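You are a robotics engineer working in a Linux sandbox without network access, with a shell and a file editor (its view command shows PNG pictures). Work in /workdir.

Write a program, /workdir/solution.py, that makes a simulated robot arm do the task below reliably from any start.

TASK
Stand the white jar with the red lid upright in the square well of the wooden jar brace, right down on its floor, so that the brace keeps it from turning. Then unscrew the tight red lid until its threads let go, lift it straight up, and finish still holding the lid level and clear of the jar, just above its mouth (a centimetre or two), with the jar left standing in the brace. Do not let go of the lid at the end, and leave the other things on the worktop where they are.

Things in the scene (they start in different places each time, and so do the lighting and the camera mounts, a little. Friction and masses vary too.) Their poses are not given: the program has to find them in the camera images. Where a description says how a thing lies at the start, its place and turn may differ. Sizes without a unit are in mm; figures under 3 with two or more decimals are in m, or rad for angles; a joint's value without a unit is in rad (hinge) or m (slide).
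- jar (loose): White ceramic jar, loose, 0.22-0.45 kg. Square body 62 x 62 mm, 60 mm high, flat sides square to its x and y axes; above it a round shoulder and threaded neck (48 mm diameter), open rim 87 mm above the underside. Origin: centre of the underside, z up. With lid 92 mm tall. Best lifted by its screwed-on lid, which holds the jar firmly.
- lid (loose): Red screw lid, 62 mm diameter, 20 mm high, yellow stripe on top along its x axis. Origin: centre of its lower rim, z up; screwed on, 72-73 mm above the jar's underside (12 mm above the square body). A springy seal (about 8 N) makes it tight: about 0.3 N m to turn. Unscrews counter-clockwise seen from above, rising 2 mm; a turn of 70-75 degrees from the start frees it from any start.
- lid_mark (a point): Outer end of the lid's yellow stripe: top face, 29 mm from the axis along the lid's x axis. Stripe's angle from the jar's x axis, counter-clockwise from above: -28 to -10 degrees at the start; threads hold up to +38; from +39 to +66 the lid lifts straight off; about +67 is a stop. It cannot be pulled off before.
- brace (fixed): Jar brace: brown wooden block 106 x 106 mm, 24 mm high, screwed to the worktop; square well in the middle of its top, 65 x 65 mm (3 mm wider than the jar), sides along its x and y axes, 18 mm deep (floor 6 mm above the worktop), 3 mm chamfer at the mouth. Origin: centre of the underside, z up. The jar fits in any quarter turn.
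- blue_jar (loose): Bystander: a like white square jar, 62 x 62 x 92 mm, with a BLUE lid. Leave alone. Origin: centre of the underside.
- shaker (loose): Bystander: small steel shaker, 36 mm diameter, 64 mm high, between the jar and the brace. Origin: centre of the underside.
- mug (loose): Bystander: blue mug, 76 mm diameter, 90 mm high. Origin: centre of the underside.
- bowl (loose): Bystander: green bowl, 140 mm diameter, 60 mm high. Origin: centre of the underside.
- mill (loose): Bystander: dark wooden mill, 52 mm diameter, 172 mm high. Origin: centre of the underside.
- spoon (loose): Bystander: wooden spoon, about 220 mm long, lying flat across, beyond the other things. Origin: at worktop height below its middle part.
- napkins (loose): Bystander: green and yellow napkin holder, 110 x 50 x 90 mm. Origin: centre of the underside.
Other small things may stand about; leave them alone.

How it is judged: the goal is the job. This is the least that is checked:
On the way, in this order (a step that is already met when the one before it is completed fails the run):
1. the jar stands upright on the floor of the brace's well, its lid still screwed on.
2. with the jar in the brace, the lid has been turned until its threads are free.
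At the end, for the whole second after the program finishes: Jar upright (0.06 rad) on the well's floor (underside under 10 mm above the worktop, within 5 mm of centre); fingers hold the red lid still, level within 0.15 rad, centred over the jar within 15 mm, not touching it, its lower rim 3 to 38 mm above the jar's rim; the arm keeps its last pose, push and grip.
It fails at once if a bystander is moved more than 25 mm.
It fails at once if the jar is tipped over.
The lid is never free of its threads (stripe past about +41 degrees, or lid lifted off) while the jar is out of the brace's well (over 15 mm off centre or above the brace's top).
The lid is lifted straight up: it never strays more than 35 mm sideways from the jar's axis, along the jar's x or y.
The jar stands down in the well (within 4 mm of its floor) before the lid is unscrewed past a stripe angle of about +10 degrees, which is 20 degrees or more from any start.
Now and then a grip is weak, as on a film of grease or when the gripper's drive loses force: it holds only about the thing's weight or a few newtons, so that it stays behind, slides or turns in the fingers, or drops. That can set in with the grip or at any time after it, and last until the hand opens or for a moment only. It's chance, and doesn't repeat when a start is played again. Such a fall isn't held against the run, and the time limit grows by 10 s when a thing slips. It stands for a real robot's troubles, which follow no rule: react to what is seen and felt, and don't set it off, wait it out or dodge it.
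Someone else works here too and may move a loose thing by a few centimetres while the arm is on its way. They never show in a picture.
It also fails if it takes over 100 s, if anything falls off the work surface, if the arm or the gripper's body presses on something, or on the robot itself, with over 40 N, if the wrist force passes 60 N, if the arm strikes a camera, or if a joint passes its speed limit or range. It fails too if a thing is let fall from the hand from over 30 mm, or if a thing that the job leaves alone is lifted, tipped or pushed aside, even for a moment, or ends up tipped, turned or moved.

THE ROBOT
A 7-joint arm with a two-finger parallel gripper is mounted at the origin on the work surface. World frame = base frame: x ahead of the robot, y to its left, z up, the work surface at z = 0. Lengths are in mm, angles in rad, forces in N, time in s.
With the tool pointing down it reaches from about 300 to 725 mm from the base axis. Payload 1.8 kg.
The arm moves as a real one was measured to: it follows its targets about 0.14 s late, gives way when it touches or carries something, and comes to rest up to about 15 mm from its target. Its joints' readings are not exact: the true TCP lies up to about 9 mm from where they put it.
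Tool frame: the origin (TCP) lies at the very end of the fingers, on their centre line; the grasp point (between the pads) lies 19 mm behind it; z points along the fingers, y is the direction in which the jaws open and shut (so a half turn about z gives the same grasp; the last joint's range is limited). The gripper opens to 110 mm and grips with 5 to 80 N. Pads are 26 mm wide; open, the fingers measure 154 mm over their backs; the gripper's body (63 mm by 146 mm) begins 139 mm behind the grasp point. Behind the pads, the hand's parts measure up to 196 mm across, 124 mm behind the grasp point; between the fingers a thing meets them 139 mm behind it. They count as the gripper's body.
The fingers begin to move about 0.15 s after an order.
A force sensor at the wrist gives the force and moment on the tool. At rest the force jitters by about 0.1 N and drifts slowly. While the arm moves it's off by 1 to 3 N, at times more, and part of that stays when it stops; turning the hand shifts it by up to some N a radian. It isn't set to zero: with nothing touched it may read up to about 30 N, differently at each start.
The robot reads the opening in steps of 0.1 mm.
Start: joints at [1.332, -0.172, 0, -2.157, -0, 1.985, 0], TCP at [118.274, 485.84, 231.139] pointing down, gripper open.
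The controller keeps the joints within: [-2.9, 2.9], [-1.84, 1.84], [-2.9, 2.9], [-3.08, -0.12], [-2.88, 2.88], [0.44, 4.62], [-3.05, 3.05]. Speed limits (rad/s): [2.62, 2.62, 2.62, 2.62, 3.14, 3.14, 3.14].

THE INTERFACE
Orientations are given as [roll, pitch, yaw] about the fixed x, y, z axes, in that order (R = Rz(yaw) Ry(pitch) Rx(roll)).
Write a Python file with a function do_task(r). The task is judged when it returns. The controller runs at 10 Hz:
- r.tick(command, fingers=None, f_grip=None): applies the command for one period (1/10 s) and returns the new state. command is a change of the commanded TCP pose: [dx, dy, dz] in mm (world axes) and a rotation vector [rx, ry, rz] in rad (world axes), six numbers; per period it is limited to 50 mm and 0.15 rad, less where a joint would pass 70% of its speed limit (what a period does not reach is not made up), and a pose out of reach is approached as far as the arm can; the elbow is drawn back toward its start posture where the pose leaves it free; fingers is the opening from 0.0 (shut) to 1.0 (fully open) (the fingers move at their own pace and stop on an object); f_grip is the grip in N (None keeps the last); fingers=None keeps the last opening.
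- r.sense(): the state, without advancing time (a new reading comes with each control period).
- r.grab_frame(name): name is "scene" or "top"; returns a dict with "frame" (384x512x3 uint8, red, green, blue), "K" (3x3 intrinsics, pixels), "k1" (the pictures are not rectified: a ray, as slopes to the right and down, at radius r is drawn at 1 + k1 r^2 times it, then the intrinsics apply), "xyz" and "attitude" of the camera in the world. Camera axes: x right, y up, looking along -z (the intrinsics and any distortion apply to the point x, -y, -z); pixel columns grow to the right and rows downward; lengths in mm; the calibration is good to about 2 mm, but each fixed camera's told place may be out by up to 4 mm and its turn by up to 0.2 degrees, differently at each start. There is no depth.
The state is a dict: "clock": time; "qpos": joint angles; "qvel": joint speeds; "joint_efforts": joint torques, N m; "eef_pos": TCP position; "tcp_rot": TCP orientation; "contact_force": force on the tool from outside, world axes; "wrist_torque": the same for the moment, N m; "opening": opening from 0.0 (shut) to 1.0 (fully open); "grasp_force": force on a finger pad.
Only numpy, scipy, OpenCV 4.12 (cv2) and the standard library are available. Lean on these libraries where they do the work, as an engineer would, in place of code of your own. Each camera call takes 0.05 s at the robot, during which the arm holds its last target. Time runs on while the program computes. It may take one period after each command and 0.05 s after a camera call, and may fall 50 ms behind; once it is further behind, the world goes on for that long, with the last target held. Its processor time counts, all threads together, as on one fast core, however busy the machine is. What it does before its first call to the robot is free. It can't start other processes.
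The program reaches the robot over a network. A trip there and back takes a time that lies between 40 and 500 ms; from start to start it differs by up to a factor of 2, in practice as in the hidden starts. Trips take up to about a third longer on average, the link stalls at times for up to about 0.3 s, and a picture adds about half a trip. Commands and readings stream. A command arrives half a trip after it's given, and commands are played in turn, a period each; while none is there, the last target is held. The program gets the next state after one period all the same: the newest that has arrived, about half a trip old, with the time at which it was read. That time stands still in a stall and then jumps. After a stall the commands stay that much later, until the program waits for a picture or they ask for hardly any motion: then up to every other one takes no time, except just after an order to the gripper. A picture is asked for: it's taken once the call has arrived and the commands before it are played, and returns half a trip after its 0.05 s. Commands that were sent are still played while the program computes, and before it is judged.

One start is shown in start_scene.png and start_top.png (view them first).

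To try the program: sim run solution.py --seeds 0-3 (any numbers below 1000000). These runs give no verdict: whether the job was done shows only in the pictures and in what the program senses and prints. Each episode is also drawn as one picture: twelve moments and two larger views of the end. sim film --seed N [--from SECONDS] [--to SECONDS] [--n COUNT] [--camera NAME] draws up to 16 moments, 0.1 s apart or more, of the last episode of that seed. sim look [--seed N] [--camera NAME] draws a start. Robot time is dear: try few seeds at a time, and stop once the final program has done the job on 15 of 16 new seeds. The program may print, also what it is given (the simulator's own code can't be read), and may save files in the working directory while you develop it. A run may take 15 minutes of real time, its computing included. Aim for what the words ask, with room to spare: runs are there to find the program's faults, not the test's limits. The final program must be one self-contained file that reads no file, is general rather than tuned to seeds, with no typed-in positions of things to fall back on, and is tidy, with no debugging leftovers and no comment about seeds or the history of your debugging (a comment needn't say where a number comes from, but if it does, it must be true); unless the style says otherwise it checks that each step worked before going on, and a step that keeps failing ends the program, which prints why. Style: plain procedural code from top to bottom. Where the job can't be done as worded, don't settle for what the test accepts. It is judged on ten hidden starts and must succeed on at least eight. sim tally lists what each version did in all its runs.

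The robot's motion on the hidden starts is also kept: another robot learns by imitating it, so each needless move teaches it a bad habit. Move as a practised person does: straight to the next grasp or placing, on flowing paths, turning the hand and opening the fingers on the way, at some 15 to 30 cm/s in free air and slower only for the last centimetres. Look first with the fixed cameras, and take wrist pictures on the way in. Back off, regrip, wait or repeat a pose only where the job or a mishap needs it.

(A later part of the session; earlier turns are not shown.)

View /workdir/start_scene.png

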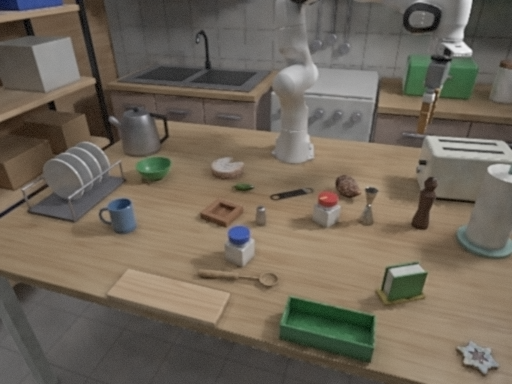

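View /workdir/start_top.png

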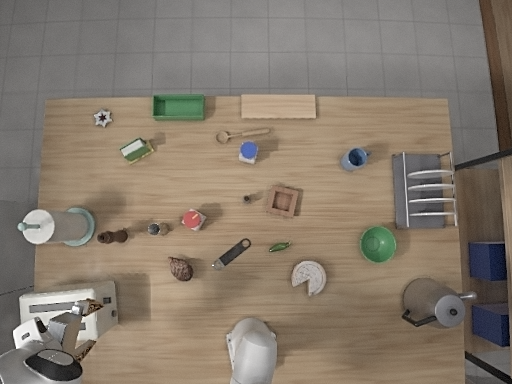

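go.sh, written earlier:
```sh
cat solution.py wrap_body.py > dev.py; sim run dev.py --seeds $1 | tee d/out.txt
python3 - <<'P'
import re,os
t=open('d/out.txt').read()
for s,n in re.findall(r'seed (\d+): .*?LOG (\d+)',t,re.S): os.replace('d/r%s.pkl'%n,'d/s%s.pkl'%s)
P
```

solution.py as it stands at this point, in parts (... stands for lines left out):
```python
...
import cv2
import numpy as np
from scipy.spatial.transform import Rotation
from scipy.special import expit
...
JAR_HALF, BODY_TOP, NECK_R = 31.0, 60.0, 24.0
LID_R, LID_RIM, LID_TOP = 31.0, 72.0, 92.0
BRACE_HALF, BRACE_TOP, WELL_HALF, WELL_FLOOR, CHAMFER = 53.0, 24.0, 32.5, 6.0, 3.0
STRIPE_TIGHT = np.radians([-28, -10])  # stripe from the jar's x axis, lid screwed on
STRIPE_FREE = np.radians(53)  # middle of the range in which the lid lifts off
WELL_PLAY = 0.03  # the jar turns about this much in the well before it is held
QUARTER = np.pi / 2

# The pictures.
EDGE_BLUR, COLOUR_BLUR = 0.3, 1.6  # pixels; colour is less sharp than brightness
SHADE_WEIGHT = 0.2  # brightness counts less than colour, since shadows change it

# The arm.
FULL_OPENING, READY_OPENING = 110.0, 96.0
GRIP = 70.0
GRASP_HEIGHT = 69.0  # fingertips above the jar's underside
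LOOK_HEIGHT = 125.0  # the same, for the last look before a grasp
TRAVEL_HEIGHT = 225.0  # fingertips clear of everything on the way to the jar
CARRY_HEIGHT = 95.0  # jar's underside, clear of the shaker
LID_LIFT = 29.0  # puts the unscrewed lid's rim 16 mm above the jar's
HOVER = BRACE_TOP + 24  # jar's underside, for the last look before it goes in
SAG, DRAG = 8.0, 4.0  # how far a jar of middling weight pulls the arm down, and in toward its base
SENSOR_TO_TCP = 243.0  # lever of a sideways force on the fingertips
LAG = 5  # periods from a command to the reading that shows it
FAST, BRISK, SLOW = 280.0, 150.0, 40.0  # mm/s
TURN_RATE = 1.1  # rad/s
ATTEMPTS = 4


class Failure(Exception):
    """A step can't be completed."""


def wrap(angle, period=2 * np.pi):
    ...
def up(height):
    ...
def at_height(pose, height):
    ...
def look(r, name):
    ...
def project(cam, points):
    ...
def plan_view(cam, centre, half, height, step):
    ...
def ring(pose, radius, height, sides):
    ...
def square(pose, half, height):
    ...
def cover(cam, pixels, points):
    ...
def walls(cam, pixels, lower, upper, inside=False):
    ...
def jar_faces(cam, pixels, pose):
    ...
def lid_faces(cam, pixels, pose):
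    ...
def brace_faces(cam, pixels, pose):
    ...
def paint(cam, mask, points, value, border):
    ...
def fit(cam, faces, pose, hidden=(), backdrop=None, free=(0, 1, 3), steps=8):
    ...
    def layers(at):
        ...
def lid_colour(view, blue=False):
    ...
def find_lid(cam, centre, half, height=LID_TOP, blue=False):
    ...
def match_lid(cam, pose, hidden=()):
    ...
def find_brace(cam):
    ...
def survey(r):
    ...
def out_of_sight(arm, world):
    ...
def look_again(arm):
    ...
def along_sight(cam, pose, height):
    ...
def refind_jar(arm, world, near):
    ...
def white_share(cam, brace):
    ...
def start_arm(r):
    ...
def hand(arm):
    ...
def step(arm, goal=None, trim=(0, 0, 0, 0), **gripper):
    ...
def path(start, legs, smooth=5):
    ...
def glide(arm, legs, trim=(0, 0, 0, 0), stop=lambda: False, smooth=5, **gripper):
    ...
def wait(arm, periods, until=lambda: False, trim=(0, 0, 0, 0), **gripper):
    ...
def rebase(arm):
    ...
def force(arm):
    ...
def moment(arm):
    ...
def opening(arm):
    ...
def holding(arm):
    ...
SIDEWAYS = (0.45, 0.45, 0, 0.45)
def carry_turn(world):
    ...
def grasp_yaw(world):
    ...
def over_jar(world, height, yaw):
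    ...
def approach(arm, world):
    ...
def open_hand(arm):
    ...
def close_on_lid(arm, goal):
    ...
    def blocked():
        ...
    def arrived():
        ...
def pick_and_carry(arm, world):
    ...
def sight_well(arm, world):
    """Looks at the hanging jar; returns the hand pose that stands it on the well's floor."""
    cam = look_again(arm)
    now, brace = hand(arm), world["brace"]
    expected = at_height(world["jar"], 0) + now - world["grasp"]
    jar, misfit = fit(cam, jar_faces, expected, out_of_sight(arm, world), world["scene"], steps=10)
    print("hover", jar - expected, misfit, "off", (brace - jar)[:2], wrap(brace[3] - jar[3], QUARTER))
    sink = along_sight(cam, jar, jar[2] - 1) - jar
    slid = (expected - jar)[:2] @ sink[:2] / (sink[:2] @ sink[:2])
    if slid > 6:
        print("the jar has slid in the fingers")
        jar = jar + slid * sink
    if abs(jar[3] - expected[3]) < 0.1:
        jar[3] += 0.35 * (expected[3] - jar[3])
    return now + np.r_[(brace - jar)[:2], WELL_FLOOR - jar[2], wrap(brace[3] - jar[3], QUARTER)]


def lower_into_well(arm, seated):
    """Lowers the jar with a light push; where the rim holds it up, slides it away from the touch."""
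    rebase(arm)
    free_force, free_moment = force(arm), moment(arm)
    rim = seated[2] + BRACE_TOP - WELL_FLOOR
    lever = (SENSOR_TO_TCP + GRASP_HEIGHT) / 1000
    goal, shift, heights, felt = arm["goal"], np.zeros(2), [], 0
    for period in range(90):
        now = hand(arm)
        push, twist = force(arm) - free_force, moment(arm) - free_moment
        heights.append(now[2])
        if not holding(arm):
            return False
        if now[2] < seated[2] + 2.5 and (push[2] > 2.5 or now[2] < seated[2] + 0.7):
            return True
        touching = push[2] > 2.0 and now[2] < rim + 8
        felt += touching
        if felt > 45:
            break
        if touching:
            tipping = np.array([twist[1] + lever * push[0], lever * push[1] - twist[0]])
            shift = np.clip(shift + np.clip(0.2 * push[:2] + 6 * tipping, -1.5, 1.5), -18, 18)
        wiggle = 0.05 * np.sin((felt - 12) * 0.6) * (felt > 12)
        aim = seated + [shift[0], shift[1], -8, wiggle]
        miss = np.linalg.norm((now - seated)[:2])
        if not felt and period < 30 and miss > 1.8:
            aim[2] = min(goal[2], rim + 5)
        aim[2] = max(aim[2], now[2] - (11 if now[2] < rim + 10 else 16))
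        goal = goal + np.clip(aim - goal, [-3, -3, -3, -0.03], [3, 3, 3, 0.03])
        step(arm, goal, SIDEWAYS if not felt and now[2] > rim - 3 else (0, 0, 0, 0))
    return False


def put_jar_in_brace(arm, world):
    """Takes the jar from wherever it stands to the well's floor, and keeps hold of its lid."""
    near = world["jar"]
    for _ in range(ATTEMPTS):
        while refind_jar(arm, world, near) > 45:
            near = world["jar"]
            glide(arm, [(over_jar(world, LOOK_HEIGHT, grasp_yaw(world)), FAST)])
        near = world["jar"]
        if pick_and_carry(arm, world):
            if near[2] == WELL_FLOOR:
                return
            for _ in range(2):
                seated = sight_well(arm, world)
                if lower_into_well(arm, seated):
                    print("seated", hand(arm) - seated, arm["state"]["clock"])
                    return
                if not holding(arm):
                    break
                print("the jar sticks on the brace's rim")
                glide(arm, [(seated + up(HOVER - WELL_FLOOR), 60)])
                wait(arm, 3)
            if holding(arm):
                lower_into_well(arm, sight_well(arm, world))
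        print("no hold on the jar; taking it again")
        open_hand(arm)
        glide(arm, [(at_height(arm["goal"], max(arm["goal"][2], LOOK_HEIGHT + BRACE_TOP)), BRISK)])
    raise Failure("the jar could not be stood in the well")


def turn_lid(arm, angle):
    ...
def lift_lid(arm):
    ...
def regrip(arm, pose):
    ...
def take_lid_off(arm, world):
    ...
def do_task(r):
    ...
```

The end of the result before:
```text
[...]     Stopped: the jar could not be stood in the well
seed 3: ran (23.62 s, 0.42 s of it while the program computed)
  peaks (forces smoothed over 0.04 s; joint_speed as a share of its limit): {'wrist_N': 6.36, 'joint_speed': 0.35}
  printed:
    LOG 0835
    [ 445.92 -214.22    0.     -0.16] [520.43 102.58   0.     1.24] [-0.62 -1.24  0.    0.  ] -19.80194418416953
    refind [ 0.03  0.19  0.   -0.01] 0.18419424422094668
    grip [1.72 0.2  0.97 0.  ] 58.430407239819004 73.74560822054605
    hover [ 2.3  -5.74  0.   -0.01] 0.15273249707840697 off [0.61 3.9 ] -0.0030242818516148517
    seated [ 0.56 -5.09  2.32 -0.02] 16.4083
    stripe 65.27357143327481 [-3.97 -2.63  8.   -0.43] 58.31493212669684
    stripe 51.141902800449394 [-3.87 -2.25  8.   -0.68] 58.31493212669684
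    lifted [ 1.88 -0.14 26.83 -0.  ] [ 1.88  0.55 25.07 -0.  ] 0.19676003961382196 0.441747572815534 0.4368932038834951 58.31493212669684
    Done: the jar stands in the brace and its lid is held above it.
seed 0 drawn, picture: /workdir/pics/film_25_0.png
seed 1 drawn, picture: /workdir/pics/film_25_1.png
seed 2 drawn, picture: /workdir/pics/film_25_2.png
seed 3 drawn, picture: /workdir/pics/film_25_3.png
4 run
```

```bash
cd /workdir; cat > lg2.py <<'E'
import pickle,numpy as np,sys
from scipy.spatial.transform import Rotation as Ro
L,P=pickle.load(open('d/s%s.pkl'%sys.argv[1],'rb'));a,b=float(sys.argv[2]),float(sys.argv[3]);k=int(sys.argv[4]) if len(sys.argv)>4 else 1
F=lambda a,f:' '.join(f%x for x in a)
z0=[s['eef_pos'][2] for t,c,s in L if t=='pick_and_carry'][0]
f0=L[0][2]['contact_force'];t0=L[0][2]['wrist_torque'];n=0
for i,(tag,c,s) in enumerate(L):
    if tag=='PIC' and i+1<len(L) and L[i+1][0].startswith('lower'): f0=s['contact_force'];t0=s['wrist_torque']
    if not a<=s['clock']<=b: continue
    n+=1
    if n%k and tag!='PIC': continue
    p=np.r_[s['eef_pos'],s['tcp_rot'][2]]; sc=np.array([1,1,1,57.3]);f=s['contact_force']-f0;t=s['wrist_torque']-t0
    zt=Ro.from_euler('xyz',s['tcp_rot']).as_matrix()[:2,2]*57.3
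    cp=np.array([-.312*f[0]-t[1],t[0]-.312*f[1]])/f[2]*1000 if f[2]>2 else [0,0]
    print('%-5s %5.1f'%(tag[:5],s['clock']),F((p-[0,0,z0,0])*sc,'%6.1f'),'|',F((c-p)*sc,'%5.1f'),'|',F(zt,'%4.1f'),'|',F(f,'%4.1f'),'|',F(t,'%5.2f'),'|',F(cp,'%3.0f'),'| %.1f %.0f'%(s['opening']*110,s['grasp_force']))
E
for s in "0 10 19 2" "1 11 20 2" "2 9.5 18 2" "3 11 18 2"; do echo $s; python3 lg2.py $s; done
```

```text
0 10 19 2
PIC    10.2  496.5  -64.2   49.1  -18.3 |   4.6   1.8   6.9   0.3 | -1.1 -1.0 |  0.0  0.0  0.0 |  0.00  0.00  0.00 |   0   0 | 57.6 70
lower  10.3  496.5  -64.1   49.1  -18.3 |   7.6   4.7   3.9   1.4 | -1.1 -1.0 | -0.0 -0.2  0.2 |  0.00  0.01 -0.00 |   0   0 | 57.6 70
lower  10.5  496.5  -63.9   49.1  -18.3 |  11.4   4.8  -2.1   1.4 | -1.1 -1.0 | -0.0  0.1  0.2 |  0.01  0.00  0.00 |   0   0 | 57.6 70
lower  10.7  498.1  -61.6   48.9  -17.5 |   9.7   2.2  -7.9   0.6 | -0.9 -0.9 | -0.0 -0.5  0.8 | -0.00  0.04  0.01 |   0   0 | 57.6 70
lower  10.9  500.8  -59.0   44.1  -17.2 |   8.6  -0.5  -5.7   0.4 | -0.8 -0.8 |  0.7 -0.2  0.1 |  0.02  0.02 -0.00 |   0   0 | 57.6 70
lower  11.1  501.9  -59.5   38.3  -17.2 |   7.7  -1.1  -2.4   0.3 | -0.9 -0.9 | -0.1  0.1 -0.7 | -0.00  0.02 -0.00 |   0   0 | 57.6 70
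lower  11.3  502.7  -60.3   33.5  -17.1 |   6.7  -0.1  -0.6   0.2 | -1.0 -0.9 | -0.5 -0.1 -0.2 |  0.01  0.02  0.00 |   0   0 | 57.6 70
lower  11.5  503.4  -61.1   31.0  -17.1 |   6.3   0.7  -2.8   0.2 | -1.0 -0.9 | -0.2  0.2 -0.6 | -0.01  0.01 -0.00 |   0   0 | 57.6 70
lower  11.7  503.6  -61.6   30.1  -17.1 |   5.9   1.4  -3.8   0.2 | -1.0 -0.9 | -0.3 -0.3  0.5 | -0.02  0.03 -0.00 |   0   0 | 57.6 70
lower  11.9  504.9  -61.3   26.5  -17.1 |   3.9   1.5  -2.2   0.2 | -0.9 -0.9 | -0.3 -0.4 -0.3 |  0.00  0.00 -0.00 |   0   0 | 57.6 70
lower  12.1  504.9  -61.1   24.1  -17.2 |   3.5   1.4  -2.8   0.2 | -1.0 -0.9 | -1.8  0.1  6.0 | -0.03  0.70 -0.04 | -24 -11 | 57.6 70
lower  12.3  504.9  -61.1   24.1  -17.2 |   4.2   2.7  -4.1   0.3 | -1.0 -0.9 | -2.5  0.2  6.0 | -0.06  0.81 -0.05 |  -5 -23 | 57.6 70
lower  12.5  504.9  -61.1   24.0  -17.2 |   3.4   4.6  -4.1   0.3 | -1.0 -0.9 | -2.3  0.3  6.7 | -0.10  0.83 -0.05 | -16 -28 | 57.6 70
lower  12.7  504.8  -60.8   23.9  -17.1 |   3.6   6.9  -4.1   0.2 | -1.0 -0.8 | -2.4 -0.4  6.8 | -0.34  0.88 -0.07 | -17 -32 | 57.6 70
lower  12.9  504.7  -60.3   23.7  -17.1 |   4.3   9.1  -4.0   0.2 | -1.0 -0.8 | -2.6 -0.7  7.3 | -0.55  0.91 -0.08 | -13 -43 | 57.6 70
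lower  13.1  504.9  -59.2   23.5  -17.0 |   4.7  10.8  -4.0   0.1 | -1.0 -0.8 | -2.3 -1.3  6.8 | -0.81  0.86 -0.10 | -20 -59 | 57.6 70
lower  13.3  505.3  -58.0   23.3  -16.8 |   4.6  12.6  -4.0   1.5 | -0.9 -0.8 | -2.0 -2.5  5.9 | -1.06  0.77 -0.11 | -24 -49 | 57.6 70
lower  13.5  505.9  -56.3   23.1  -16.6 |   4.3  13.7  -4.0   2.5 | -0.8 -0.8 | -2.1 -2.3  5.8 | -1.21  0.65 -0.11 |   3 -84 | 57.6 70
lower  13.7  506.9  -53.9   23.1  -16.3 |   2.6  12.0  -4.1  -0.2 | -0.6 -0.8 | -1.3 -2.4  5.2 | -1.23  0.43 -0.11 |  -8 -93 | 57.6 70
lower  13.9  508.2  -50.1   23.0  -15.3 |   0.5   8.2  -4.1  -4.1 | -0.5 -0.8 | -1.4 -2.3  4.7 | -1.17  0.29 -0.09 |  32 -95 | 57.6 70
lower  14.1  508.4  -48.6   22.7  -15.3 |  -1.8   6.7  -4.0  -3.8 | -0.4 -0.8 | -1.9 -1.7  6.9 | -0.97  0.52 -0.08 |  11 -66 | 57.6 70
lower  14.3  508.5  -48.2   22.7  -17.4 |  -2.4   6.3  -4.1   1.4 | -0.4 -0.8 | -1.0 -1.3  6.2 | -0.82  0.32 -0.06 |   0 -67 | 57.6 70
lower  14.5  508.5  -47.6   22.5  -18.2 |  -2.4   5.7  -3.9   4.1 | -0.4 -0.8 | -1.1 -1.3  6.8 | -0.76  0.34 -0.06 |   0 -50 | 57.6 70
lower  14.7  508.3  -46.8   22.1  -17.5 |  -2.5   4.9  -3.9   1.8 | -0.4 -0.8 | -1.2 -1.9  6.5 | -1.03  0.31 -0.08 |   8 -69 | 57.6 70
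lower  14.9  508.1  -47.3   21.9  -15.5 |  -3.4   5.4  -4.1  -3.4 | -0.4 -0.8 | -1.9 -2.2  7.8 | -0.97  0.57 -0.11 |   5 -37 | 57.6 70
lower  15.1  508.0  -47.5   21.9  -15.3 |  -4.3   5.6  -4.1  -4.2 | -0.4 -0.8 | -2.0 -1.1  8.7 | -0.82  0.68 -0.11 |  -7 -56 | 57.6 70
lower  15.3  508.0  -47.5   21.9  -16.8 |  -5.0   5.6  -4.1  -0.0 | -0.4 -0.8 | -2.2 -0.4  8.9 | -0.59  0.68 -0.06 |   2 -51 | 57.6 70
lower  15.5  507.9  -46.8   21.8  -18.1 |  -5.9   4.9  -4.0   3.9 | -0.4 -0.8 | -1.5 -1.0  8.3 | -0.61  0.44 -0.05 |   5 -35 | 57.6 70
lower  15.7  507.9  -46.3   21.6  -17.9 |  -6.8   4.4  -4.0   2.8 | -0.4 -0.8 | -0.8 -1.5  8.0 | -0.82  0.38 -0.06 | -18 -44 | 57.6 70
lower  15.9  507.9  -46.2   21.4  -15.7 |  -5.2   4.3  -4.1  -2.5 | -0.4 -0.8 | -1.3 -0.7  8.8 | -0.74  0.44 -0.14 |  -4 -59 | 57.6 70
lower  16.1  507.8  -46.4   21.4  -15.3 |  -5.3   4.5  -4.1  -4.4 | -0.4 -0.8 | -1.1 -0.8  9.4 | -0.68  0.40 -0.14 |  -7 -45 | 57.6 70
lower  16.3  507.8  -46.9   21.5  -16.3 |  -5.4   5.0  -4.1  -1.3 | -0.3 -0.8 | -1.3 -1.1  9.4 | -0.52  0.45  0.03 |  -4 -19 | 57.6 70
lower  16.5  508.3  -46.4   21.6  -17.9 |  -7.5   4.5  -4.2   3.3 | -0.3 -0.8 | -1.0 -0.5  9.0 | -0.54  0.33  0.04 |  -1 -42 | 57.6 70
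put_j  16.7  508.5  -46.0   21.6  -17.8 |  -7.2   3.1  -2.0   3.1 | -0.2 -0.8 | -0.8 -1.0  8.4 | -0.75  0.24  0.01 |   0 -54 | 57.6 70
put_j  16.9  508.5  -45.8   21.4  -16.3 |  -5.5  -1.2   6.6   1.0 | -0.2 -0.8 | -0.3 -1.3  9.3 | -0.64  0.26 -0.13 | -17 -27 | 57.6 70
put_j  17.1  508.6  -46.3   21.7  -15.5 |  -3.4  -5.8  17.0  -0.4 | -0.2 -0.8 | -1.0 -0.7  8.5 | -0.62  0.40 -0.07 | -10 -48 | 57.6 70
put_j  17.3  509.0  -48.4   23.1  -15.6 |  -1.8  -8.6  25.9  -0.9 | -0.0 -0.8 | -0.3 -0.7  4.9 | -0.58  0.01 -0.04 |  17 -72 | 57.6 70
put_j  17.5  508.1  -51.0   24.2  -15.9 |   0.2  -8.6  30.1  -1.0 | -0.1 -0.8 |  0.4  0.5 -0.5 |  0.05 -0.08  0.00 |   0   0 | 57.6 70
put_j  17.7  505.1  -55.3   28.6  -16.4 |   3.3  -4.6  26.3  -0.5 | -0.7 -0.7 | -1.1  0.1 -0.5 | -0.01  0.08 -0.00 |   0   0 | 57.6 70
put_j  17.9  506.6  -58.9   35.6  -16.8 |   1.8  -1.0  19.3  -0.1 | -0.7 -0.7 |  0.3  0.5 -0.2 | -0.04  0.03 -0.01 |   0   0 | 57.6 70
PIC    18.5  507.7  -60.6   40.5  -17.0 |   0.7   0.7  14.4   0.1 | -0.6 -0.7 |  0.0  0.0  0.0 |  0.00  0.00  0.00 |   0   0 | 57.6 70
lower  18.7  507.7  -60.6   40.5  -17.0 |  -3.3   0.6   8.4   0.2 | -0.6 -0.7 | -0.0  0.2 -0.1 |  0.00 -0.00  0.00 |   0   0 | 57.6 70
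lower  18.9  507.7  -60.6   40.5  -17.0 |  -3.3   0.6   2.9   0.2 | -0.6 -0.7 |  0.2 -0.1  0.0 |  0.01 -0.01  0.01 |   0   0 | 57.6 70
1 11 20 2
PIC    11.7  589.8  183.5   44.4  -42.6 |   6.6  -0.4  11.8   0.8 | -1.2  0.2 |  0.0  0.0  0.0 |  0.00  0.00  0.00 |   0   0 | 58.3 70
lower  11.9  589.9  183.3   44.3  -42.6 |   9.5  -0.9   8.8  -0.6 | -1.2  0.2 | -0.2  0.2 -0.0 | -0.00 -0.02 -0.00 |   0   0 | 58.3 70
lower  12.1  589.9  183.2   44.3  -42.6 |  10.4  -0.7   2.8  -0.6 | -1.2  0.2 | -0.1  0.2  0.1 | -0.00 -0.01 -0.00 |   0   0 | 58.3 70
lower  12.3  590.5  182.3   44.3  -42.7 |   9.8   0.3  -3.2  -0.5 | -1.2  0.2 | -0.3  1.0  0.2 |  0.02  0.02 -0.00 |   0   0 | 58.3 70
lower  12.5  592.6  180.0   41.8  -42.9 |   9.3   3.4  -0.8  -1.2 | -1.0  0.1 | -0.3  0.2  0.5 | -0.03 -0.00 -0.01 |   0   0 | 58.3 70
lower  12.7  594.0  180.0   35.8  -43.0 |   7.1   4.9   5.2  -1.4 | -1.0  0.0 |  0.0  0.4  0.6 |  0.01  0.00 -0.01 |   0   0 | 58.3 70
lower  12.8  594.6  180.0   31.0  -43.0 |   5.9   5.4   9.9  -1.7 | -1.1 -0.1 | -0.2  0.4 -0.2 |  0.03 -0.00 -0.00 |   0   0 | 58.3 70
lower  13.0  594.7  179.8   30.0  -43.2 |   5.9   6.9  10.9  -1.9 | -1.1 -0.2 |  0.2 -0.0  0.3 |  0.01  0.01  0.00 |   0   0 | 58.3 70
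lower  13.2  594.4  181.2   29.9  -43.4 |   5.5   6.7  11.0  -1.8 | -1.0 -0.3 |  0.1  0.3  0.0 |  0.05  0.02 -0.00 |   0   0 | 58.3 70
lower  13.4  594.4  181.5   29.9  -43.8 |   5.4   6.4  11.1  -1.5 | -1.0 -0.4 | -0.1 -0.2  0.1 |  0.03  0.00 -0.00 |   0   0 | 58.3 70
lower  13.7  594.1  182.3   29.8  -44.0 |   5.5   6.5  11.1  -1.3 | -0.9 -0.5 |  0.2  0.3 -0.2 |  0.06  0.01  0.00 |   0   0 | 58.3 70
lower  13.8  594.0  182.7   29.7  -44.1 |   5.3   6.2   5.2  -1.2 | -0.9 -0.6 |  0.2  0.2 -0.3 |  0.08  0.02  0.00 |   0   0 | 58.3 70
lower  14.0  594.0  182.6   29.7  -44.2 |   5.1   6.7   0.8  -1.1 | -0.9 -0.7 | -0.0  0.2 -0.0 |  0.07  0.01 -0.01 |   0   0 | 58.3 70
lower  14.2  594.5  183.1   29.2  -44.1 |   4.4   6.8   1.2  -1.1 | -0.8 -0.7 | -0.2  0.4  0.6 |  0.07  0.03  0.00 |   0   0 | 58.3 70
lower  14.4  595.5  183.7   25.3  -44.1 |   2.5   6.1   4.7  -1.1 | -0.8 -0.7 | -1.5  1.2  4.2 |  0.31  0.60 -0.02 | -29 -18 | 58.3 70
lower  14.7  595.0  184.6   24.9  -44.2 |   3.2   7.3   0.8  -1.1 | -0.8 -0.7 | -1.3 -0.1  3.7 | -0.10  0.42 -0.03 |  -9 -18 | 58.3 70
lower  14.8  595.0  184.6   24.9  -44.2 |   2.9   8.7   0.8  -1.1 | -0.8 -0.8 | -1.4  0.2  3.7 | -0.11  0.43 -0.04 |   5 -43 | 58.3 70
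lower  15.0  594.9  184.8   24.8  -44.2 |   2.3  10.8   0.8  -1.1 | -0.8 -0.8 | -1.1 -0.1  3.5 | -0.16  0.40 -0.05 | -20 -35 | 58.3 70
lower  15.2  594.7  185.2   24.6  -44.2 |   2.5  12.2   0.8  -1.1 | -0.8 -0.9 | -1.2 -0.6  4.3 | -0.38  0.43 -0.03 | -16 -45 | 58.3 70
lower  15.4  594.7  185.4   24.6  -44.2 |   2.7  13.9   0.8  -1.1 | -0.7 -0.9 | -0.9 -1.8  4.5 | -0.69  0.32 -0.02 |  -6 -28 | 58.3 70
lower  15.6  594.7  185.5   24.6  -44.2 |   2.9  14.9   0.8  -1.0 | -0.7 -1.0 | -0.9 -2.2  4.5 | -0.89  0.27 -0.01 |   1 -44 | 58.3 70
lower  15.8  594.7  185.7   24.5  -44.3 |   2.7  16.5   0.8   1.7 | -0.7 -1.0 | -0.6 -2.6  4.4 | -1.11  0.22  0.01 | -10 -66 | 58.3 70
lower  16.0  594.7  185.7   24.5  -44.3 |   2.8  18.3   0.8   0.9 | -0.7 -1.1 | -0.9 -3.3  4.7 | -1.23  0.20  0.02 |  17 -44 | 58.3 70
lower  16.3  594.7  188.0   24.6  -44.1 |   2.3  17.3   0.8  -2.4 | -0.6 -1.1 |  0.1 -2.3  4.4 | -0.98  0.05  0.02 | -15 -59 | 58.3 70
lower  16.4  594.6  191.1   24.6  -43.4 |   3.8  16.6   0.8  -4.7 | -0.4 -1.0 |  0.3 -2.4  4.2 | -0.98 -0.01  0.04 | -18 -57 | 58.3 70
lower  16.7  594.5  192.1   24.6  -43.7 |   4.2  15.6   0.8  -2.4 | -0.4 -1.0 | -0.3 -2.1  4.4 | -0.75  0.12  0.08 |  -4 -24 | 58.3 70
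lower  16.8  594.2  192.9   24.4  -45.3 |   4.9  14.8   0.9   2.3 | -0.4 -1.1 | -0.3 -2.2  4.5 | -0.81  0.19  0.04 | -17 -27 | 58.3 70
lower  17.1  594.0  193.7   24.4  -46.4 |   6.7  14.0   0.8   3.6 | -0.4 -1.2 | -0.7 -2.9  5.9 | -1.02  0.30  0.08 | -13 -19 | 58.3 70
lower  17.2  594.2  194.1   24.4  -45.5 |   8.0  13.6   0.8  -0.3 | -0.3 -1.2 |  0.0 -1.9  4.2 | -0.70  0.03  0.01 |  -9 -24 | 58.3 70
lower  17.4  594.5  195.0   24.4  -43.7 |   8.0  12.2   0.8  -4.4 | -0.2 -1.1 | -0.1 -1.5  5.1 | -0.63  0.08 -0.06 | -12 -30 | 58.3 70
lower  17.6  594.7  195.1   24.4  -43.7 |   8.8  12.6   0.8  -3.2 | -0.2 -1.1 | -1.0 -1.8  5.3 | -0.74  0.38 -0.07 | -15 -32 | 58.3 70
lower  17.8  594.7  195.6   24.3  -45.3 |   9.4  12.1   0.8   1.7 | -0.3 -1.0 | -1.7 -1.1  5.8 | -0.57  0.67  0.03 | -24 -39 | 58.3 70
lower  18.0  594.6  196.3   24.3  -46.4 |  10.1  11.4   0.8   3.9 | -0.3 -0.9 | -2.3 -1.7  5.9 | -0.67  0.82  0.02 | -16 -25 | 58.3 70
lower  18.2  594.7  196.5   24.3  -46.0 |  10.3  11.2   0.8   1.0 | -0.3 -0.9 | -1.9 -2.2  6.2 | -0.77  0.79 -0.06 | -30 -15 | 58.3 70
lower  18.4  595.2  196.6   24.4  -44.6 |  11.7  11.1   0.8  -3.2 | -0.3 -0.9 | -1.9 -2.0  6.0 | -0.76  0.93 -0.12 | -58 -23 | 58.3 70
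lower  18.7  595.2  196.6   24.4  -43.8 |  13.4  11.1   0.8  -3.6 | -0.3 -1.0 | -2.8 -1.5  6.2 | -0.66  1.03 -0.16 | -23 -29 | 58.3 70
lower  18.9  595.4  196.9   24.4  -45.0 |  13.9  10.5   0.8   0.7 | -0.4 -0.9 | -2.7 -0.8  6.5 | -0.54  1.10 -0.02 | -39 -43 | 58.3 70
put_j  19.0  595.7  197.6   24.5  -46.4 |  14.3   9.9   1.1   3.4 | -0.5 -0.9 | -3.8 -1.3  6.7 | -0.52  1.30 -0.02 | -18 -17 | 58.3 70
put_j  19.2  595.9  197.8   24.6  -46.4 |  12.3   7.1   6.1   3.0 | -0.7 -0.9 | -3.5 -1.9  7.1 | -0.66  1.37 -0.03 | -41  -7 | 58.3 70
put_j  19.5  596.1  197.8   24.7  -44.5 |   8.8   2.0  15.8   0.5 | -0.8 -0.9 | -3.5 -2.3  6.6 | -0.89  1.36 -0.14 | -42 -25 | 58.3 70
put_j  19.6  596.7  198.1   24.8  -44.0 |   4.5  -3.5  25.7  -0.7 | -0.8 -0.9 | -1.9 -0.7  3.1 | -0.26  0.46 -0.06 |  38 -17 | 58.3 70
put_j  19.9  597.9  197.7   25.4  -44.0 |   0.8  -7.0  32.7  -1.1 | -0.7 -0.9 | -1.1  0.0  1.0 | -0.02  0.31 -0.03 |   0   0 | 58.3 70
2 9.5 18 2
PIC     9.6  504.3  -59.0   47.8  -21.8 |   5.2   0.2   8.3   0.3 | -1.2 -0.6 |  0.0  0.0  0.0 |  0.00  0.00  0.00 |   0   0 | 57.7 70
lower   9.8  504.3  -59.0   47.8  -21.8 |   8.2   1.8   5.3   2.0 | -1.2 -0.6 |  0.1  0.2  0.0 |  0.01 -0.01  0.00 |   0   0 | 57.7 70
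lower  10.0  504.4  -58.8   47.8  -21.8 |   9.6   1.6  -0.7   2.1 | -1.2 -0.6 |  0.0  0.0  0.0 |  0.01 -0.00 -0.00 |   0   0 | 57.7 70
lower  10.2  506.2  -57.6   47.0  -20.4 |   7.7   0.2  -5.9   0.6 | -1.0 -0.7 | -0.1 -0.1  0.3 |  0.04  0.00  0.00 |   0   0 | 57.7 70
lower  10.4  507.9  -57.6   42.0  -20.0 |   7.0   0.5  -3.9   0.5 | -1.0 -0.9 | -0.3  0.2  0.1 |  0.03  0.01 -0.00 |   0   0 | 57.7 70
lower  10.6  508.7  -58.4   35.5  -20.0 |   5.8   1.7  -3.3   0.4 | -1.1 -0.9 |  0.0  0.2 -0.1 |  0.02  0.00 -0.00 |   0   0 | 57.7 70
lower  10.8  509.5  -58.3   31.5  -19.9 |   4.7   2.3  -0.6   0.2 | -1.1 -0.9 |  0.1 -0.1  0.4 |  0.03 -0.01  0.01 |   0   0 | 57.7 70
lower  11.0  509.8  -57.9   27.4  -19.9 |   4.2   2.0  -0.3   0.2 | -1.1 -0.9 |  0.3 -0.2  0.6 |  0.03  0.00  0.00 |   0   0 | 57.7 70
lower  11.2  509.0  -57.3   24.1  -19.8 |   4.6   1.5  -1.2   0.1 | -1.2 -0.9 | -0.5  0.3  2.5 | -0.12  0.26 -0.02 | -43 -88 | 57.7 70
lower  11.4  509.1  -57.3   24.1  -19.8 |   5.1   3.9  -2.6   0.1 | -1.1 -0.9 | -1.1  0.1  4.3 | -0.09  0.49 -0.04 | -35 -30 | 57.7 70
lower  11.6  509.1  -57.1   23.9  -19.8 |   6.2   5.5  -2.6   0.1 | -1.1 -0.9 | -2.2  0.0  6.5 | -0.26  0.81 -0.06 | -21 -41 | 57.7 70
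lower  11.8  509.1  -56.9   23.8  -19.8 |   7.4   8.2  -2.7   0.1 | -1.1 -0.9 | -2.1 -0.9  6.9 | -0.57  0.87 -0.06 | -30 -42 | 57.7 70
lower  12.0  509.1  -56.7   23.8  -19.8 |   9.0  10.5  -2.7   0.1 | -1.1 -0.8 | -1.9 -1.9  6.5 | -0.89  0.89 -0.07 | -45 -46 | 57.7 70
lower  12.2  509.2  -56.2   23.7  -19.7 |  11.3  12.9  -2.7   0.0 | -1.1 -0.8 | -2.3 -3.2  6.0 | -1.31  0.92 -0.08 | -35 -49 | 57.7 70
lower  12.4  510.1  -54.5   23.7  -19.6 |  11.9  13.1  -2.6  -0.2 | -1.0 -0.8 | -2.1 -2.9  6.3 | -1.28  0.83 -0.07 | -26 -59 | 57.7 70
lower  12.6  511.1  -52.7   23.7  -19.3 |  12.5  12.5  -2.6   2.3 | -0.9 -0.8 | -2.0 -3.5  6.0 | -1.35  0.77 -0.06 | -23 -41 | 57.7 70
lower  12.8  512.3  -50.3   23.6  -19.1 |  11.9  11.6  -2.6   1.3 | -0.7 -0.8 | -1.5 -3.3  6.2 | -1.38  0.66 -0.02 | -30 -57 | 57.7 70
lower  13.0  513.6  -47.9   23.6  -18.3 |  11.5  10.1  -2.7  -2.7 | -0.6 -0.8 | -1.4 -3.9  6.4 | -1.51  0.62 -0.05 | -28 -48 | 57.7 70
lower  13.2  513.9  -47.5   23.6  -18.0 |  13.1   9.7  -2.7  -4.6 | -0.5 -0.8 | -1.8 -3.4  6.5 | -1.38  0.78 -0.03 | -31 -50 | 57.7 70
lower  13.4  514.2  -46.3   23.6  -19.2 |  13.7   8.5  -2.7  -1.3 | -0.5 -0.8 | -1.2 -2.6  6.0 | -1.09  0.70  0.03 | -55 -44 | 57.7 70
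lower  13.6  515.4  -44.2   23.6  -20.8 |  14.9   6.4  -2.7   3.4 | -0.5 -0.8 | -2.8 -2.3  6.9 | -0.99  1.04 -0.01 | -26 -40 | 57.7 70
lower  13.8  515.7  -44.0   23.6  -20.7 |  15.8   6.2  -2.7   3.5 | -0.5 -0.8 | -3.7 -3.5  7.7 | -1.27  1.40 -0.09 | -33 -24 | 57.7 70
lower  14.0  516.8  -44.1   23.7  -19.0 |  14.7   6.3  -2.7  -1.3 | -0.4 -0.8 | -3.7 -2.4  8.0 | -1.10  1.44 -0.13 | -37 -43 | 57.7 70
lower  14.2  517.8  -44.1   23.8  -18.2 |  13.8   6.3  -2.7  -4.3 | -0.5 -0.8 | -4.1 -2.3  8.3 | -1.04  1.57 -0.11 | -36 -37 | 57.7 70
lower  14.4  518.1  -43.7   23.8  -19.1 |  13.4   5.9  -2.6  -2.2 | -0.5 -0.8 | -2.3 -1.2  6.1 | -0.46  1.02 -0.05 | -50 -13 | 57.7 70
lower  14.6  519.3  -42.2   23.7  -20.8 |  12.2   4.4  -2.7   2.7 | -0.5 -0.8 | -3.4 -1.0  8.2 | -0.79  1.26 -0.03 | -23 -58 | 57.7 70
lower  14.8  519.6  -42.1   23.7  -20.9 |  11.9   4.3  -2.6   3.9 | -0.5 -0.8 | -3.4 -1.8  7.4 | -0.87  1.32 -0.05 | -34 -42 | 57.7 70
lower  15.0  519.6  -42.4   23.7  -19.2 |  11.9   4.6  -2.6  -0.3 | -0.5 -0.8 | -2.6 -2.0  7.1 | -0.90  0.91 -0.14 | -15 -38 | 57.7 70
lower  15.2  520.0  -42.7   23.7  -18.2 |  11.5   4.9  -2.7  -4.1 | -0.5 -0.8 | -3.0 -1.5  7.1 | -0.87  1.08 -0.15 | -20 -56 | 57.7 70
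lower  15.4  520.0  -42.7   23.7  -18.6 |  11.5   4.9  -2.7  -3.3 | -0.5 -0.8 | -2.4 -0.7  6.9 | -0.43  0.85 -0.05 | -13 -32 | 57.7 70
lower  15.6  521.1  -41.7   23.7  -20.5 |  10.4   3.9  -2.7   1.7 | -0.4 -0.8 | -1.6 -0.9  7.0 | -0.51  0.64  0.02 | -18 -35 | 57.7 70
put_j  15.8  521.5  -41.4   23.6  -20.8 |   9.8   3.4  -2.2   3.3 | -0.4 -0.8 | -2.0 -1.3  7.1 | -0.70  0.81 -0.00 | -25 -39 | 57.7 70
put_j  16.0  521.6  -41.5   23.7  -19.7 |   7.3   1.0   2.6   1.9 | -0.4 -0.8 | -1.5 -1.7  6.3 | -0.73  0.58 -0.13 | -18 -30 | 57.7 70
put_j  16.2  521.7  -41.4   23.7  -18.5 |   2.4  -3.9  11.9   0.1 | -0.4 -0.8 | -1.6 -1.1  6.1 | -0.64  0.61 -0.12 | -17 -49 | 57.7 70
put_j  16.4  522.0  -41.9   24.0  -18.4 |  -2.9  -8.2  21.4  -0.6 | -0.4 -0.8 | -1.4  0.4  5.6 | -0.02  0.73 -0.07 | -50 -25 | 57.7 70
put_j  16.6  521.8  -42.8   24.4  -18.5 |  -6.8 -11.5  29.2  -1.0 | -0.4 -0.7 |  0.7  0.4  0.6 |  0.11 -0.01  0.01 |   0   0 | 57.7 70
put_j  16.8  519.2  -48.3   25.9  -19.2 |  -5.6  -7.4  30.5  -0.6 | -0.7 -0.7 | -0.0 -0.3 -0.6 |  0.02  0.03 -0.00 |   0   0 | 57.7 70
put_j  17.0  515.8  -53.8   33.8  -19.8 |  -2.3  -2.0  22.6   0.1 | -0.8 -0.7 |  0.7 -0.4 -0.5 | -0.02  0.04  0.01 |   0   0 | 57.7 70
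put_j  17.2  514.8  -55.5   41.0  -20.0 |  -1.2  -0.3  15.4   0.3 | -0.7 -0.6 | -0.2  0.0  0.1 | -0.01  0.04 -0.00 |   0   0 | 57.7 70
PIC    17.8  514.4  -55.7   41.9  -20.0 |  -0.9  -0.1  14.6   0.3 | -0.7 -0.6 |  0.0  0.0  0.0 |  0.00  0.00  0.00 |   0   0 | 57.7 70
lower  17.9  514.4  -55.7   41.9  -20.0 |  -3.9  -1.8  11.6   0.1 | -0.7 -0.6 | -0.2 -0.2 -0.0 | -0.00 -0.00  0.00 |   0   0 | 57.7 70
3 11 18 2
PIC    11.1  519.1  102.5   47.5  -33.8 |   4.6  -0.4   8.7  -0.7 | -1.2  0.4 |  0.0  0.0  0.0 |  0.00  0.00  0.00 |   0   0 | 58.3 70
lower  11.3  519.1  102.5   47.5  -33.8 |   5.2   2.6   5.7  -1.1 | -1.2  0.4 | -0.2 -0.2  0.2 | -0.01  0.02 -0.01 |   0   0 | 58.3 70
lower  11.5  519.2  102.3   47.5  -33.8 |   5.1   3.8  -0.3  -1.0 | -1.2  0.4 | -0.3 -0.1  0.1 | -0.03  0.01 -0.00 |   0   0 | 58.3 70
lower  11.7  519.6  104.0   47.3  -34.0 |   4.6   2.0  -6.1  -0.8 | -1.1  0.4 | -0.2 -0.3  0.6 | -0.02  0.01  0.00 |   0   0 | 58.3 70
lower  11.9  519.6  106.5   44.1  -34.1 |   4.6   0.1  -5.3  -0.8 | -1.0  0.5 |  0.7  0.1  0.7 |  0.02  0.01 -0.00 |   0   0 | 58.3 70
lower  12.1  519.3  106.8   36.8  -34.1 |   5.0  -0.9  -3.1  -0.8 | -1.1  0.5 | -0.4 -0.5  0.5 | -0.02  0.00  0.00 |   0   0 | 58.3 70
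lower  12.3  519.3  106.8   32.3  -34.2 |   5.3  -0.9  -0.7  -0.7 | -1.2  0.5 | -0.5 -0.1  0.5 | -0.01  0.00 -0.00 |   0   0 | 58.3 70
lower  12.5  519.7  106.6   29.0  -34.2 |   4.8  -0.8  -0.3  -0.7 | -1.1  0.5 | -0.4  0.0  0.5 | -0.02  0.01  0.00 |   0   0 | 58.3 70
lower  12.7  519.4  106.2   25.1  -34.2 |   4.9  -0.6  -0.5  -0.6 | -1.2  0.5 | -0.3  0.0 -0.0 | -0.02  0.03 -0.00 |   0   0 | 58.3 70
lower  12.9  519.8  106.3   23.2  -34.2 |   4.8  -0.4  -1.4  -0.6 | -1.2  0.5 | -0.0 -0.1  0.1 | -0.01  0.03 -0.01 |   0   0 | 58.3 70
lower  13.1  519.9  106.1   22.8  -34.2 |   4.4  -0.7  -2.2  -0.6 | -1.1  0.5 | -1.7 -0.5  4.3 | -0.03  0.48  0.00 |  12  29 | 58.3 70
lower  13.3  520.0  106.1   22.7  -34.2 |   3.1  -2.2  -2.2  -0.6 | -1.1  0.5 | -2.1 -0.6  5.4 | -0.06  0.64 -0.00 |   2  23 | 58.3 70
lower  13.5  520.1  105.9   22.5  -34.2 |   2.2  -4.1  -2.2  -0.6 | -1.1  0.4 | -2.2 -0.2  6.6 |  0.04  0.74  0.00 |  -8  17 | 58.3 70
lower  13.7  520.2  105.6   22.4  -34.3 |   1.0  -5.6  -2.2  -0.5 | -1.0  0.4 | -2.5  0.0  7.4 |  0.25  0.80  0.02 |  -1  32 | 58.3 70
lower  13.9  520.4  105.0   22.2  -34.3 |  -0.3  -8.0  -2.1  -0.5 | -1.0  0.4 | -2.7  0.5  7.7 |  0.45  0.81  0.04 |   3  37 | 58.3 70
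lower  14.1  520.3  104.1   21.7  -34.4 |  -2.1  -9.7  -2.0  -0.4 | -1.0  0.4 | -3.1  1.2  8.3 |  0.61  0.83  0.05 |  17  29 | 58.3 70
lower  14.3  520.4  102.8   21.2  -34.5 |  -4.2 -11.2  -2.0   1.4 | -1.0  0.4 | -2.7  1.7  8.9 |  0.94  0.88  0.10 |  -4  45 | 58.3 71
lower  14.5  520.4  102.2   20.9  -34.6 |  -4.6 -13.5  -2.1   2.6 | -0.9  0.4 | -2.6  2.6  9.0 |  1.30  0.83  0.11 |  -1  54 | 58.3 71
lower  14.7  519.8  101.6   16.5  -34.1 |  -4.8 -13.7  -0.3  -0.3 | -0.5  0.4 |  0.3  3.7  2.5 |  1.51 -0.21 -0.10 |  45 141 | 58.3 70
lower  14.9  520.2  100.5   15.0  -33.1 |  -6.7 -12.6  -1.8  -4.2 | -0.3  0.4 |  0.1  4.8  3.2 |  2.04 -0.10 -0.16 |  19 173 | 58.3 70
lower  15.1  520.3  100.3   14.6  -33.4 |  -7.4 -12.4  -2.0  -3.6 | -0.2  0.5 | -0.0  5.2  5.1 |  2.18  0.03 -0.07 |  -3 112 | 58.3 70
lower  15.3  519.2  100.9   12.7  -34.9 |  -5.4 -13.0  -1.2   1.0 | -0.2  0.5 | -0.7  5.0  5.4 |  2.14  0.02  0.24 |  39 109 | 58.3 70
lower  15.5  518.7  101.4   11.5  -35.3 |  -6.2 -13.5  -1.8   3.4 | -0.1  0.5 |  0.0  5.1  4.8 |  2.09 -0.07  0.21 |  14 108 | 58.3 70
lower  15.7  518.4  101.5   10.6  -34.4 |  -6.6 -13.6  -1.6   0.8 | -0.1  0.5 |  1.6  4.6  3.6 |  1.90 -0.27  0.07 | -62 128 | 58.3 70
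lower  15.9  519.0  100.8    9.3  -33.1 |  -4.9 -12.9  -1.7  -3.7 |  0.2  0.6 |  1.0  5.2  3.6 |  2.09 -0.41 -0.16 |  24 128 | 58.3 70
lower  16.1  519.1  100.7    9.1  -33.1 |  -4.8 -12.8  -2.1  -4.3 |  0.2  0.6 |  1.1  5.6  3.3 |  2.16 -0.37 -0.16 |   8 126 | 58.3 70
lower  16.3  519.0  100.7    8.9  -34.4 |  -4.3 -12.8  -2.0  -0.3 |  0.2  0.6 |  1.2  6.0  3.5 |  2.42 -0.38  0.12 |  -0 154 | 58.3 70
turn_  16.5  518.6  101.0    8.5  -35.3 |  -2.8  -9.9  -1.6   2.3 |  0.2  0.6 |  0.4  5.1  4.3 |  2.18 -0.19  0.28 |  19 134 | 58.3 70
turn_  16.7  518.5  101.3    8.4  -34.8 |  -1.4  -5.8  -1.3   6.1 |  0.2  0.6 |  0.7  4.7  3.8 |  2.00 -0.33  0.08 |  32 141 | 58.3 70
turn_  16.9  518.5  101.7    8.1  -33.7 |  -0.9  -3.6  -0.5  15.6 |  0.2  0.6 |  1.3  4.2  2.8 |  1.46 -0.43 -0.10 |  10  57 | 58.3 70
turn_  17.1  517.9  103.0    7.4  -31.3 |   0.0  -3.2   0.8  25.7 |  0.2  0.6 |  1.0  3.5  3.8 |  1.20 -0.37 -0.19 |  14  30 | 58.3 70
turn_  17.3  517.9  103.3    7.4  -23.0 |   0.0  -2.0   1.3  29.9 |  0.2  0.6 |  1.2 -0.7  3.1 |  0.18 -0.16 -0.21 | -70 130 | 58.3 70
turn_  17.5  518.4  103.2    7.7   -9.4 |  -0.4  -1.1   1.6  28.9 |  0.2  0.6 |  1.3  0.4  4.2 |  0.12 -0.38 -0.19 | -10   3 | 58.3 70
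turn_  17.7  518.8  103.2    8.0    2.6 |  -0.6  -0.6   1.8  28.9 |  0.2  0.6 |  2.5  0.1  7.0 | -0.29 -0.22 -0.12 | -78 -47 | 58.3 70
turn_  17.9  518.6  103.3    8.0   14.1 |  -0.2  -0.4   2.1  24.8 |  0.2  0.6 | -1.7 -1.0  6.3 | -0.49  0.37 -0.12 |  23 -28 | 58.3 70
```

```bash
cd /workdir; python3 - <<'E'
s=open('solution.py').read()
s=s.replace("SENSOR_TO_TCP = 243.0","SENSOR_TO_TCP = 350.0")
a=s.index("def lower_into_well");b=s.index("def put_jar_in_brace")
s=s[:a]+'''def lower_into_well(arm, seated):
    """Lowers the jar with a light push; where the rim holds it up, slides it away from the touch."""
    rebase(arm)
    free_force, free_moment = force(arm), moment(arm)
    rim = seated[2] + BRACE_TOP - WELL_FLOOR
    lever = (SENSOR_TO_TCP + GRASP_HEIGHT) / 1000
    shift, felt = np.zeros(2), 0
    for _ in range(90):
        now = hand(arm)
        push, twist = force(arm) - free_force, moment(arm) - free_moment
        if not holding(arm) or felt > 45:
            break
        if now[2] < seated[2] + (2.5 if push[2] > 3 else 0.7):
            return True
        entered = now[2] < rim - 5
        touching = push[2] > 1.5 and now[2] < rim + 8
        felt += touching
        if touching:
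            away = np.array([twist[1] + lever * push[0], lever * push[1] - twist[0]])
            shift += np.clip(0.3 * push[:2] + (0 if entered else 8) * away, -1.6, 1.6)
            sink = 0.35 * ((8 if entered else 4.5) - push[2])
        elif entered or arm["goal"][2] > rim + 10:
            sink = 3.0
        else:
            sink = 0.8 if not felt and np.linalg.norm((now - seated)[:2]) > 2 else 1.7
        wiggle = 0.05 * np.sin((felt - 14) * 0.6) * (felt > 14)
        change = seated + [*np.clip(shift, -18, 18), 0, wiggle] - arm["goal"]
        change[2] = -sink
        step(arm, arm["goal"] + np.clip(change, [-3, -3, -3, -0.03], [3, 3, 3, 0.03]),
             (0, 0, 0, 0) if felt or entered else SIDEWAYS)
    return False


'''+s[b:]
s=s.replace('''    if abs(jar[3] - expected[3]) < 0.1:''','''    jar[:2] += SIGHT_BIAS * sink[:2] / np.linalg.norm(sink[:2]) * -1
    if abs(jar[3] - expected[3]) < 0.1:''').replace("    jar[:2] += SIGHT_BIAS * sink[:2] / np.linalg.norm(sink[:2]) * -1","    jar[:2] -= SIGHT_BIAS * sink[:2] / np.linalg.norm(sink[:2])")
s=s.replace("\n# The arm.","SIGHT_BIAS = 2.5  # mm; beside the brace, the scene camera puts the jar about this much too far away\n\n# The arm.")
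s=s.replace("ATTEMPTS = 4","ATTEMPTS = 1")
open('solution.py','w').write(s)
E
grep -n "slid\b\|sink = along" solution.py; sed -i 's/cp=np.array(\[-.312\*f\[0\]-t\[1\],t\[0\]-.312/cp=np.array([-.42*f[0]-t[1],t[0]-.42/' lg2.py; bash go.sh 0-3
```

```text
545:    sink = along_sight(cam, jar, jar[2] - 1) - jar
546:    slid = (expected - jar)[:2] @ sink[:2] / (sink[:2] @ sink[:2])
547:    if slid > 6:
548:        print("the jar has slid in the fingers")
549:        jar = jar + slid * sink
seed 0: ran (30.84 s, 0.56 s of it while the program computed)
  peaks (forces smoothed over 0.04 s; joint_speed as a share of its limit): {'wrist_N': 15.13, 'joint_speed': 0.36}
  printed:
    LOG 7483
    [429.61 236.79   0.    -0.2 ] [493.27 -62.38   0.     0.23] [3.84 0.48 0.   0.  ] -10.0
    refind [-0.64 -0.34  0.    0.  ] 0.18238777109035167
    grip [ 2.4   1.76  2.02 -0.  ] 57.622081447963794 69.9319103778918
    hover [-1.95  1.46  0.   -0.02] 0.17214479538655852 off [7.06 3.46] 0.02820986924441604
    the jar sticks on the brace's rim
    hover [-2.03  2.04  0.   -0.02] 0.14061982781692145 off [-1.29 -2.26] 0.0036927261118530064
    seated [-0.25 -0.2   0.23  0.  ] 22.9583
    stripe 68.56834649296026 [ 6.76 -2.03  8.    1.2 ] 57.622081447963794
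    stripe 52.37140845835133 [ 6.7  -3.27  8.    0.91] 57.622081447963794
    lifted [ 2.17 -0.76 27.09 -0.01] [ 2.17  2.76 26.82 -0.01] 0.15289826355431363 0.7314285714285714 0.64 57.622081447963794
    Done: the jar stands in the brace and its lid is held above it.
seed 1: ran (21.62 s, 0.38 s of it while the program computed)
  peaks (forces smoothed over 0.04 s; joint_speed as a share of its limit): {'wrist_N': 10.5, 'joint_speed': 0.35}
  printed:
    LOG 7039
    [ 417.88 -131.6     0.      0.71] [598.76 180.53   0.     1.48] [-6.2   1.33  0.    0.  ] -22.095671014475244
    refind [-0.24 -0.34  0.   -0.01] 0.10989740429319778
    grip [ 3.55 -0.63  2.95 -0.02] 58.31493212669684 69.93973101452866
    hover [ 4.24 -2.34  0.    0.06] 0.08638270819493271 off [ 4.04 -0.9 ] -0.05017894942152967
    seated [0.76 0.37 0.88 0.  ] 15.0667
    stripe 53.89068967901281 [ 0.16 -1.76  8.    0.94] 58.31493212669684
    lifted [ 1.84 -0.77 26.91  0.01] [ 1.84 -0.79 25.04  0.01] 0.10620569844735486 0.9732824427480916 0.9694656488549618 58.31493212669684
    Done: the jar stands in the brace and its lid is held above it.
seed 2: ran (18.67 s, 0.5 s of it while the program computed)
  peaks (forces smoothed over 0.04 s; joint_speed as a share of its limit): {'wrist_N': 9.32, 'joint_speed': 0.36}
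  printed:
    LOG 0464
    [475.77 258.41   0.    -0.13] [501.21 -58.24   0.     1.13] [ 4.33 -0.12  0.    0.  ] -15.322266791380901
    refind [-0.28 -0.26  0.   -0.03] 0.1984539249459437
    grip [ 0.71  2.27  2.21 -0.  ] 57.737556561085974 70.00022858870068
    hover [-1.61  1.22  0.   -0.04] 0.10913715824172393 off [4.57 1.73] 0.04520816367766356
    seated [1.12 0.9  0.89 0.  ] 12.6917
    stripe 62.31352781701587 [ 2.85 -2.84  8.   -0.48] 57.737556561085974
    lifted [ 0.56  0.09 27.3   0.  ] [ 0.56  1.5  25.75  0.  ] 0.1397747008953834 0.9558011049723757 0.9723756906077348 57.737556561085974
    Done: the jar stands in the brace and its lid is held above it.
seed 3: ran (21.3 s, 0.42 s of it while the program computed)
  peaks (forces smoothed over 0.04 s; joint_speed as a share of its limit): {'wrist_N': 12.2, 'joint_speed': 0.35}
  printed:
    LOG 0835
    [ 445.92 -214.22    0.     -0.16] [520.43 102.58   0.     1.24] [-0.62 -1.24  0.    0.  ] -19.80194418416953
    refind [-0.04  0.09  0.   -0.01] 0.1888986274815105
    grip [1.72 0.21 0.98 0.  ] 58.430407239819004 73.74563857498373
    hover [ 2.4  -5.73  0.   -0.01] 0.15169668018107513 off [0.51 3.89] -0.005531865035639072
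    seated [ 1.12  0.75  0.17 -0.  ] 13.8917
    stripe 64.16483640686792 [ 0.7  -0.55  8.   -0.45] 58.31493212669684
    stripe 56.278801222858135 [ 2.59 -1.08  8.   -0.59] 58.31493212669684
    lifted [ 0.91 -1.18 26.95 -0.01] [ 0.91 -0.21 24.62 -0.01] 0.17415434909120284 0.47572815533980584 0.4854368932038835 58.31493212669684
    Done: the jar stands in the brace and its lid is held above it.
seed 0 drawn, picture: /workdir/pics/film_29_0.png
seed 1 drawn, picture: /workdir/pics/film_29_1.png
seed 2 drawn, picture: /workdir/pics/film_29_2.png
seed 3 drawn, picture: /workdir/pics/film_29_3.png
4 run
```

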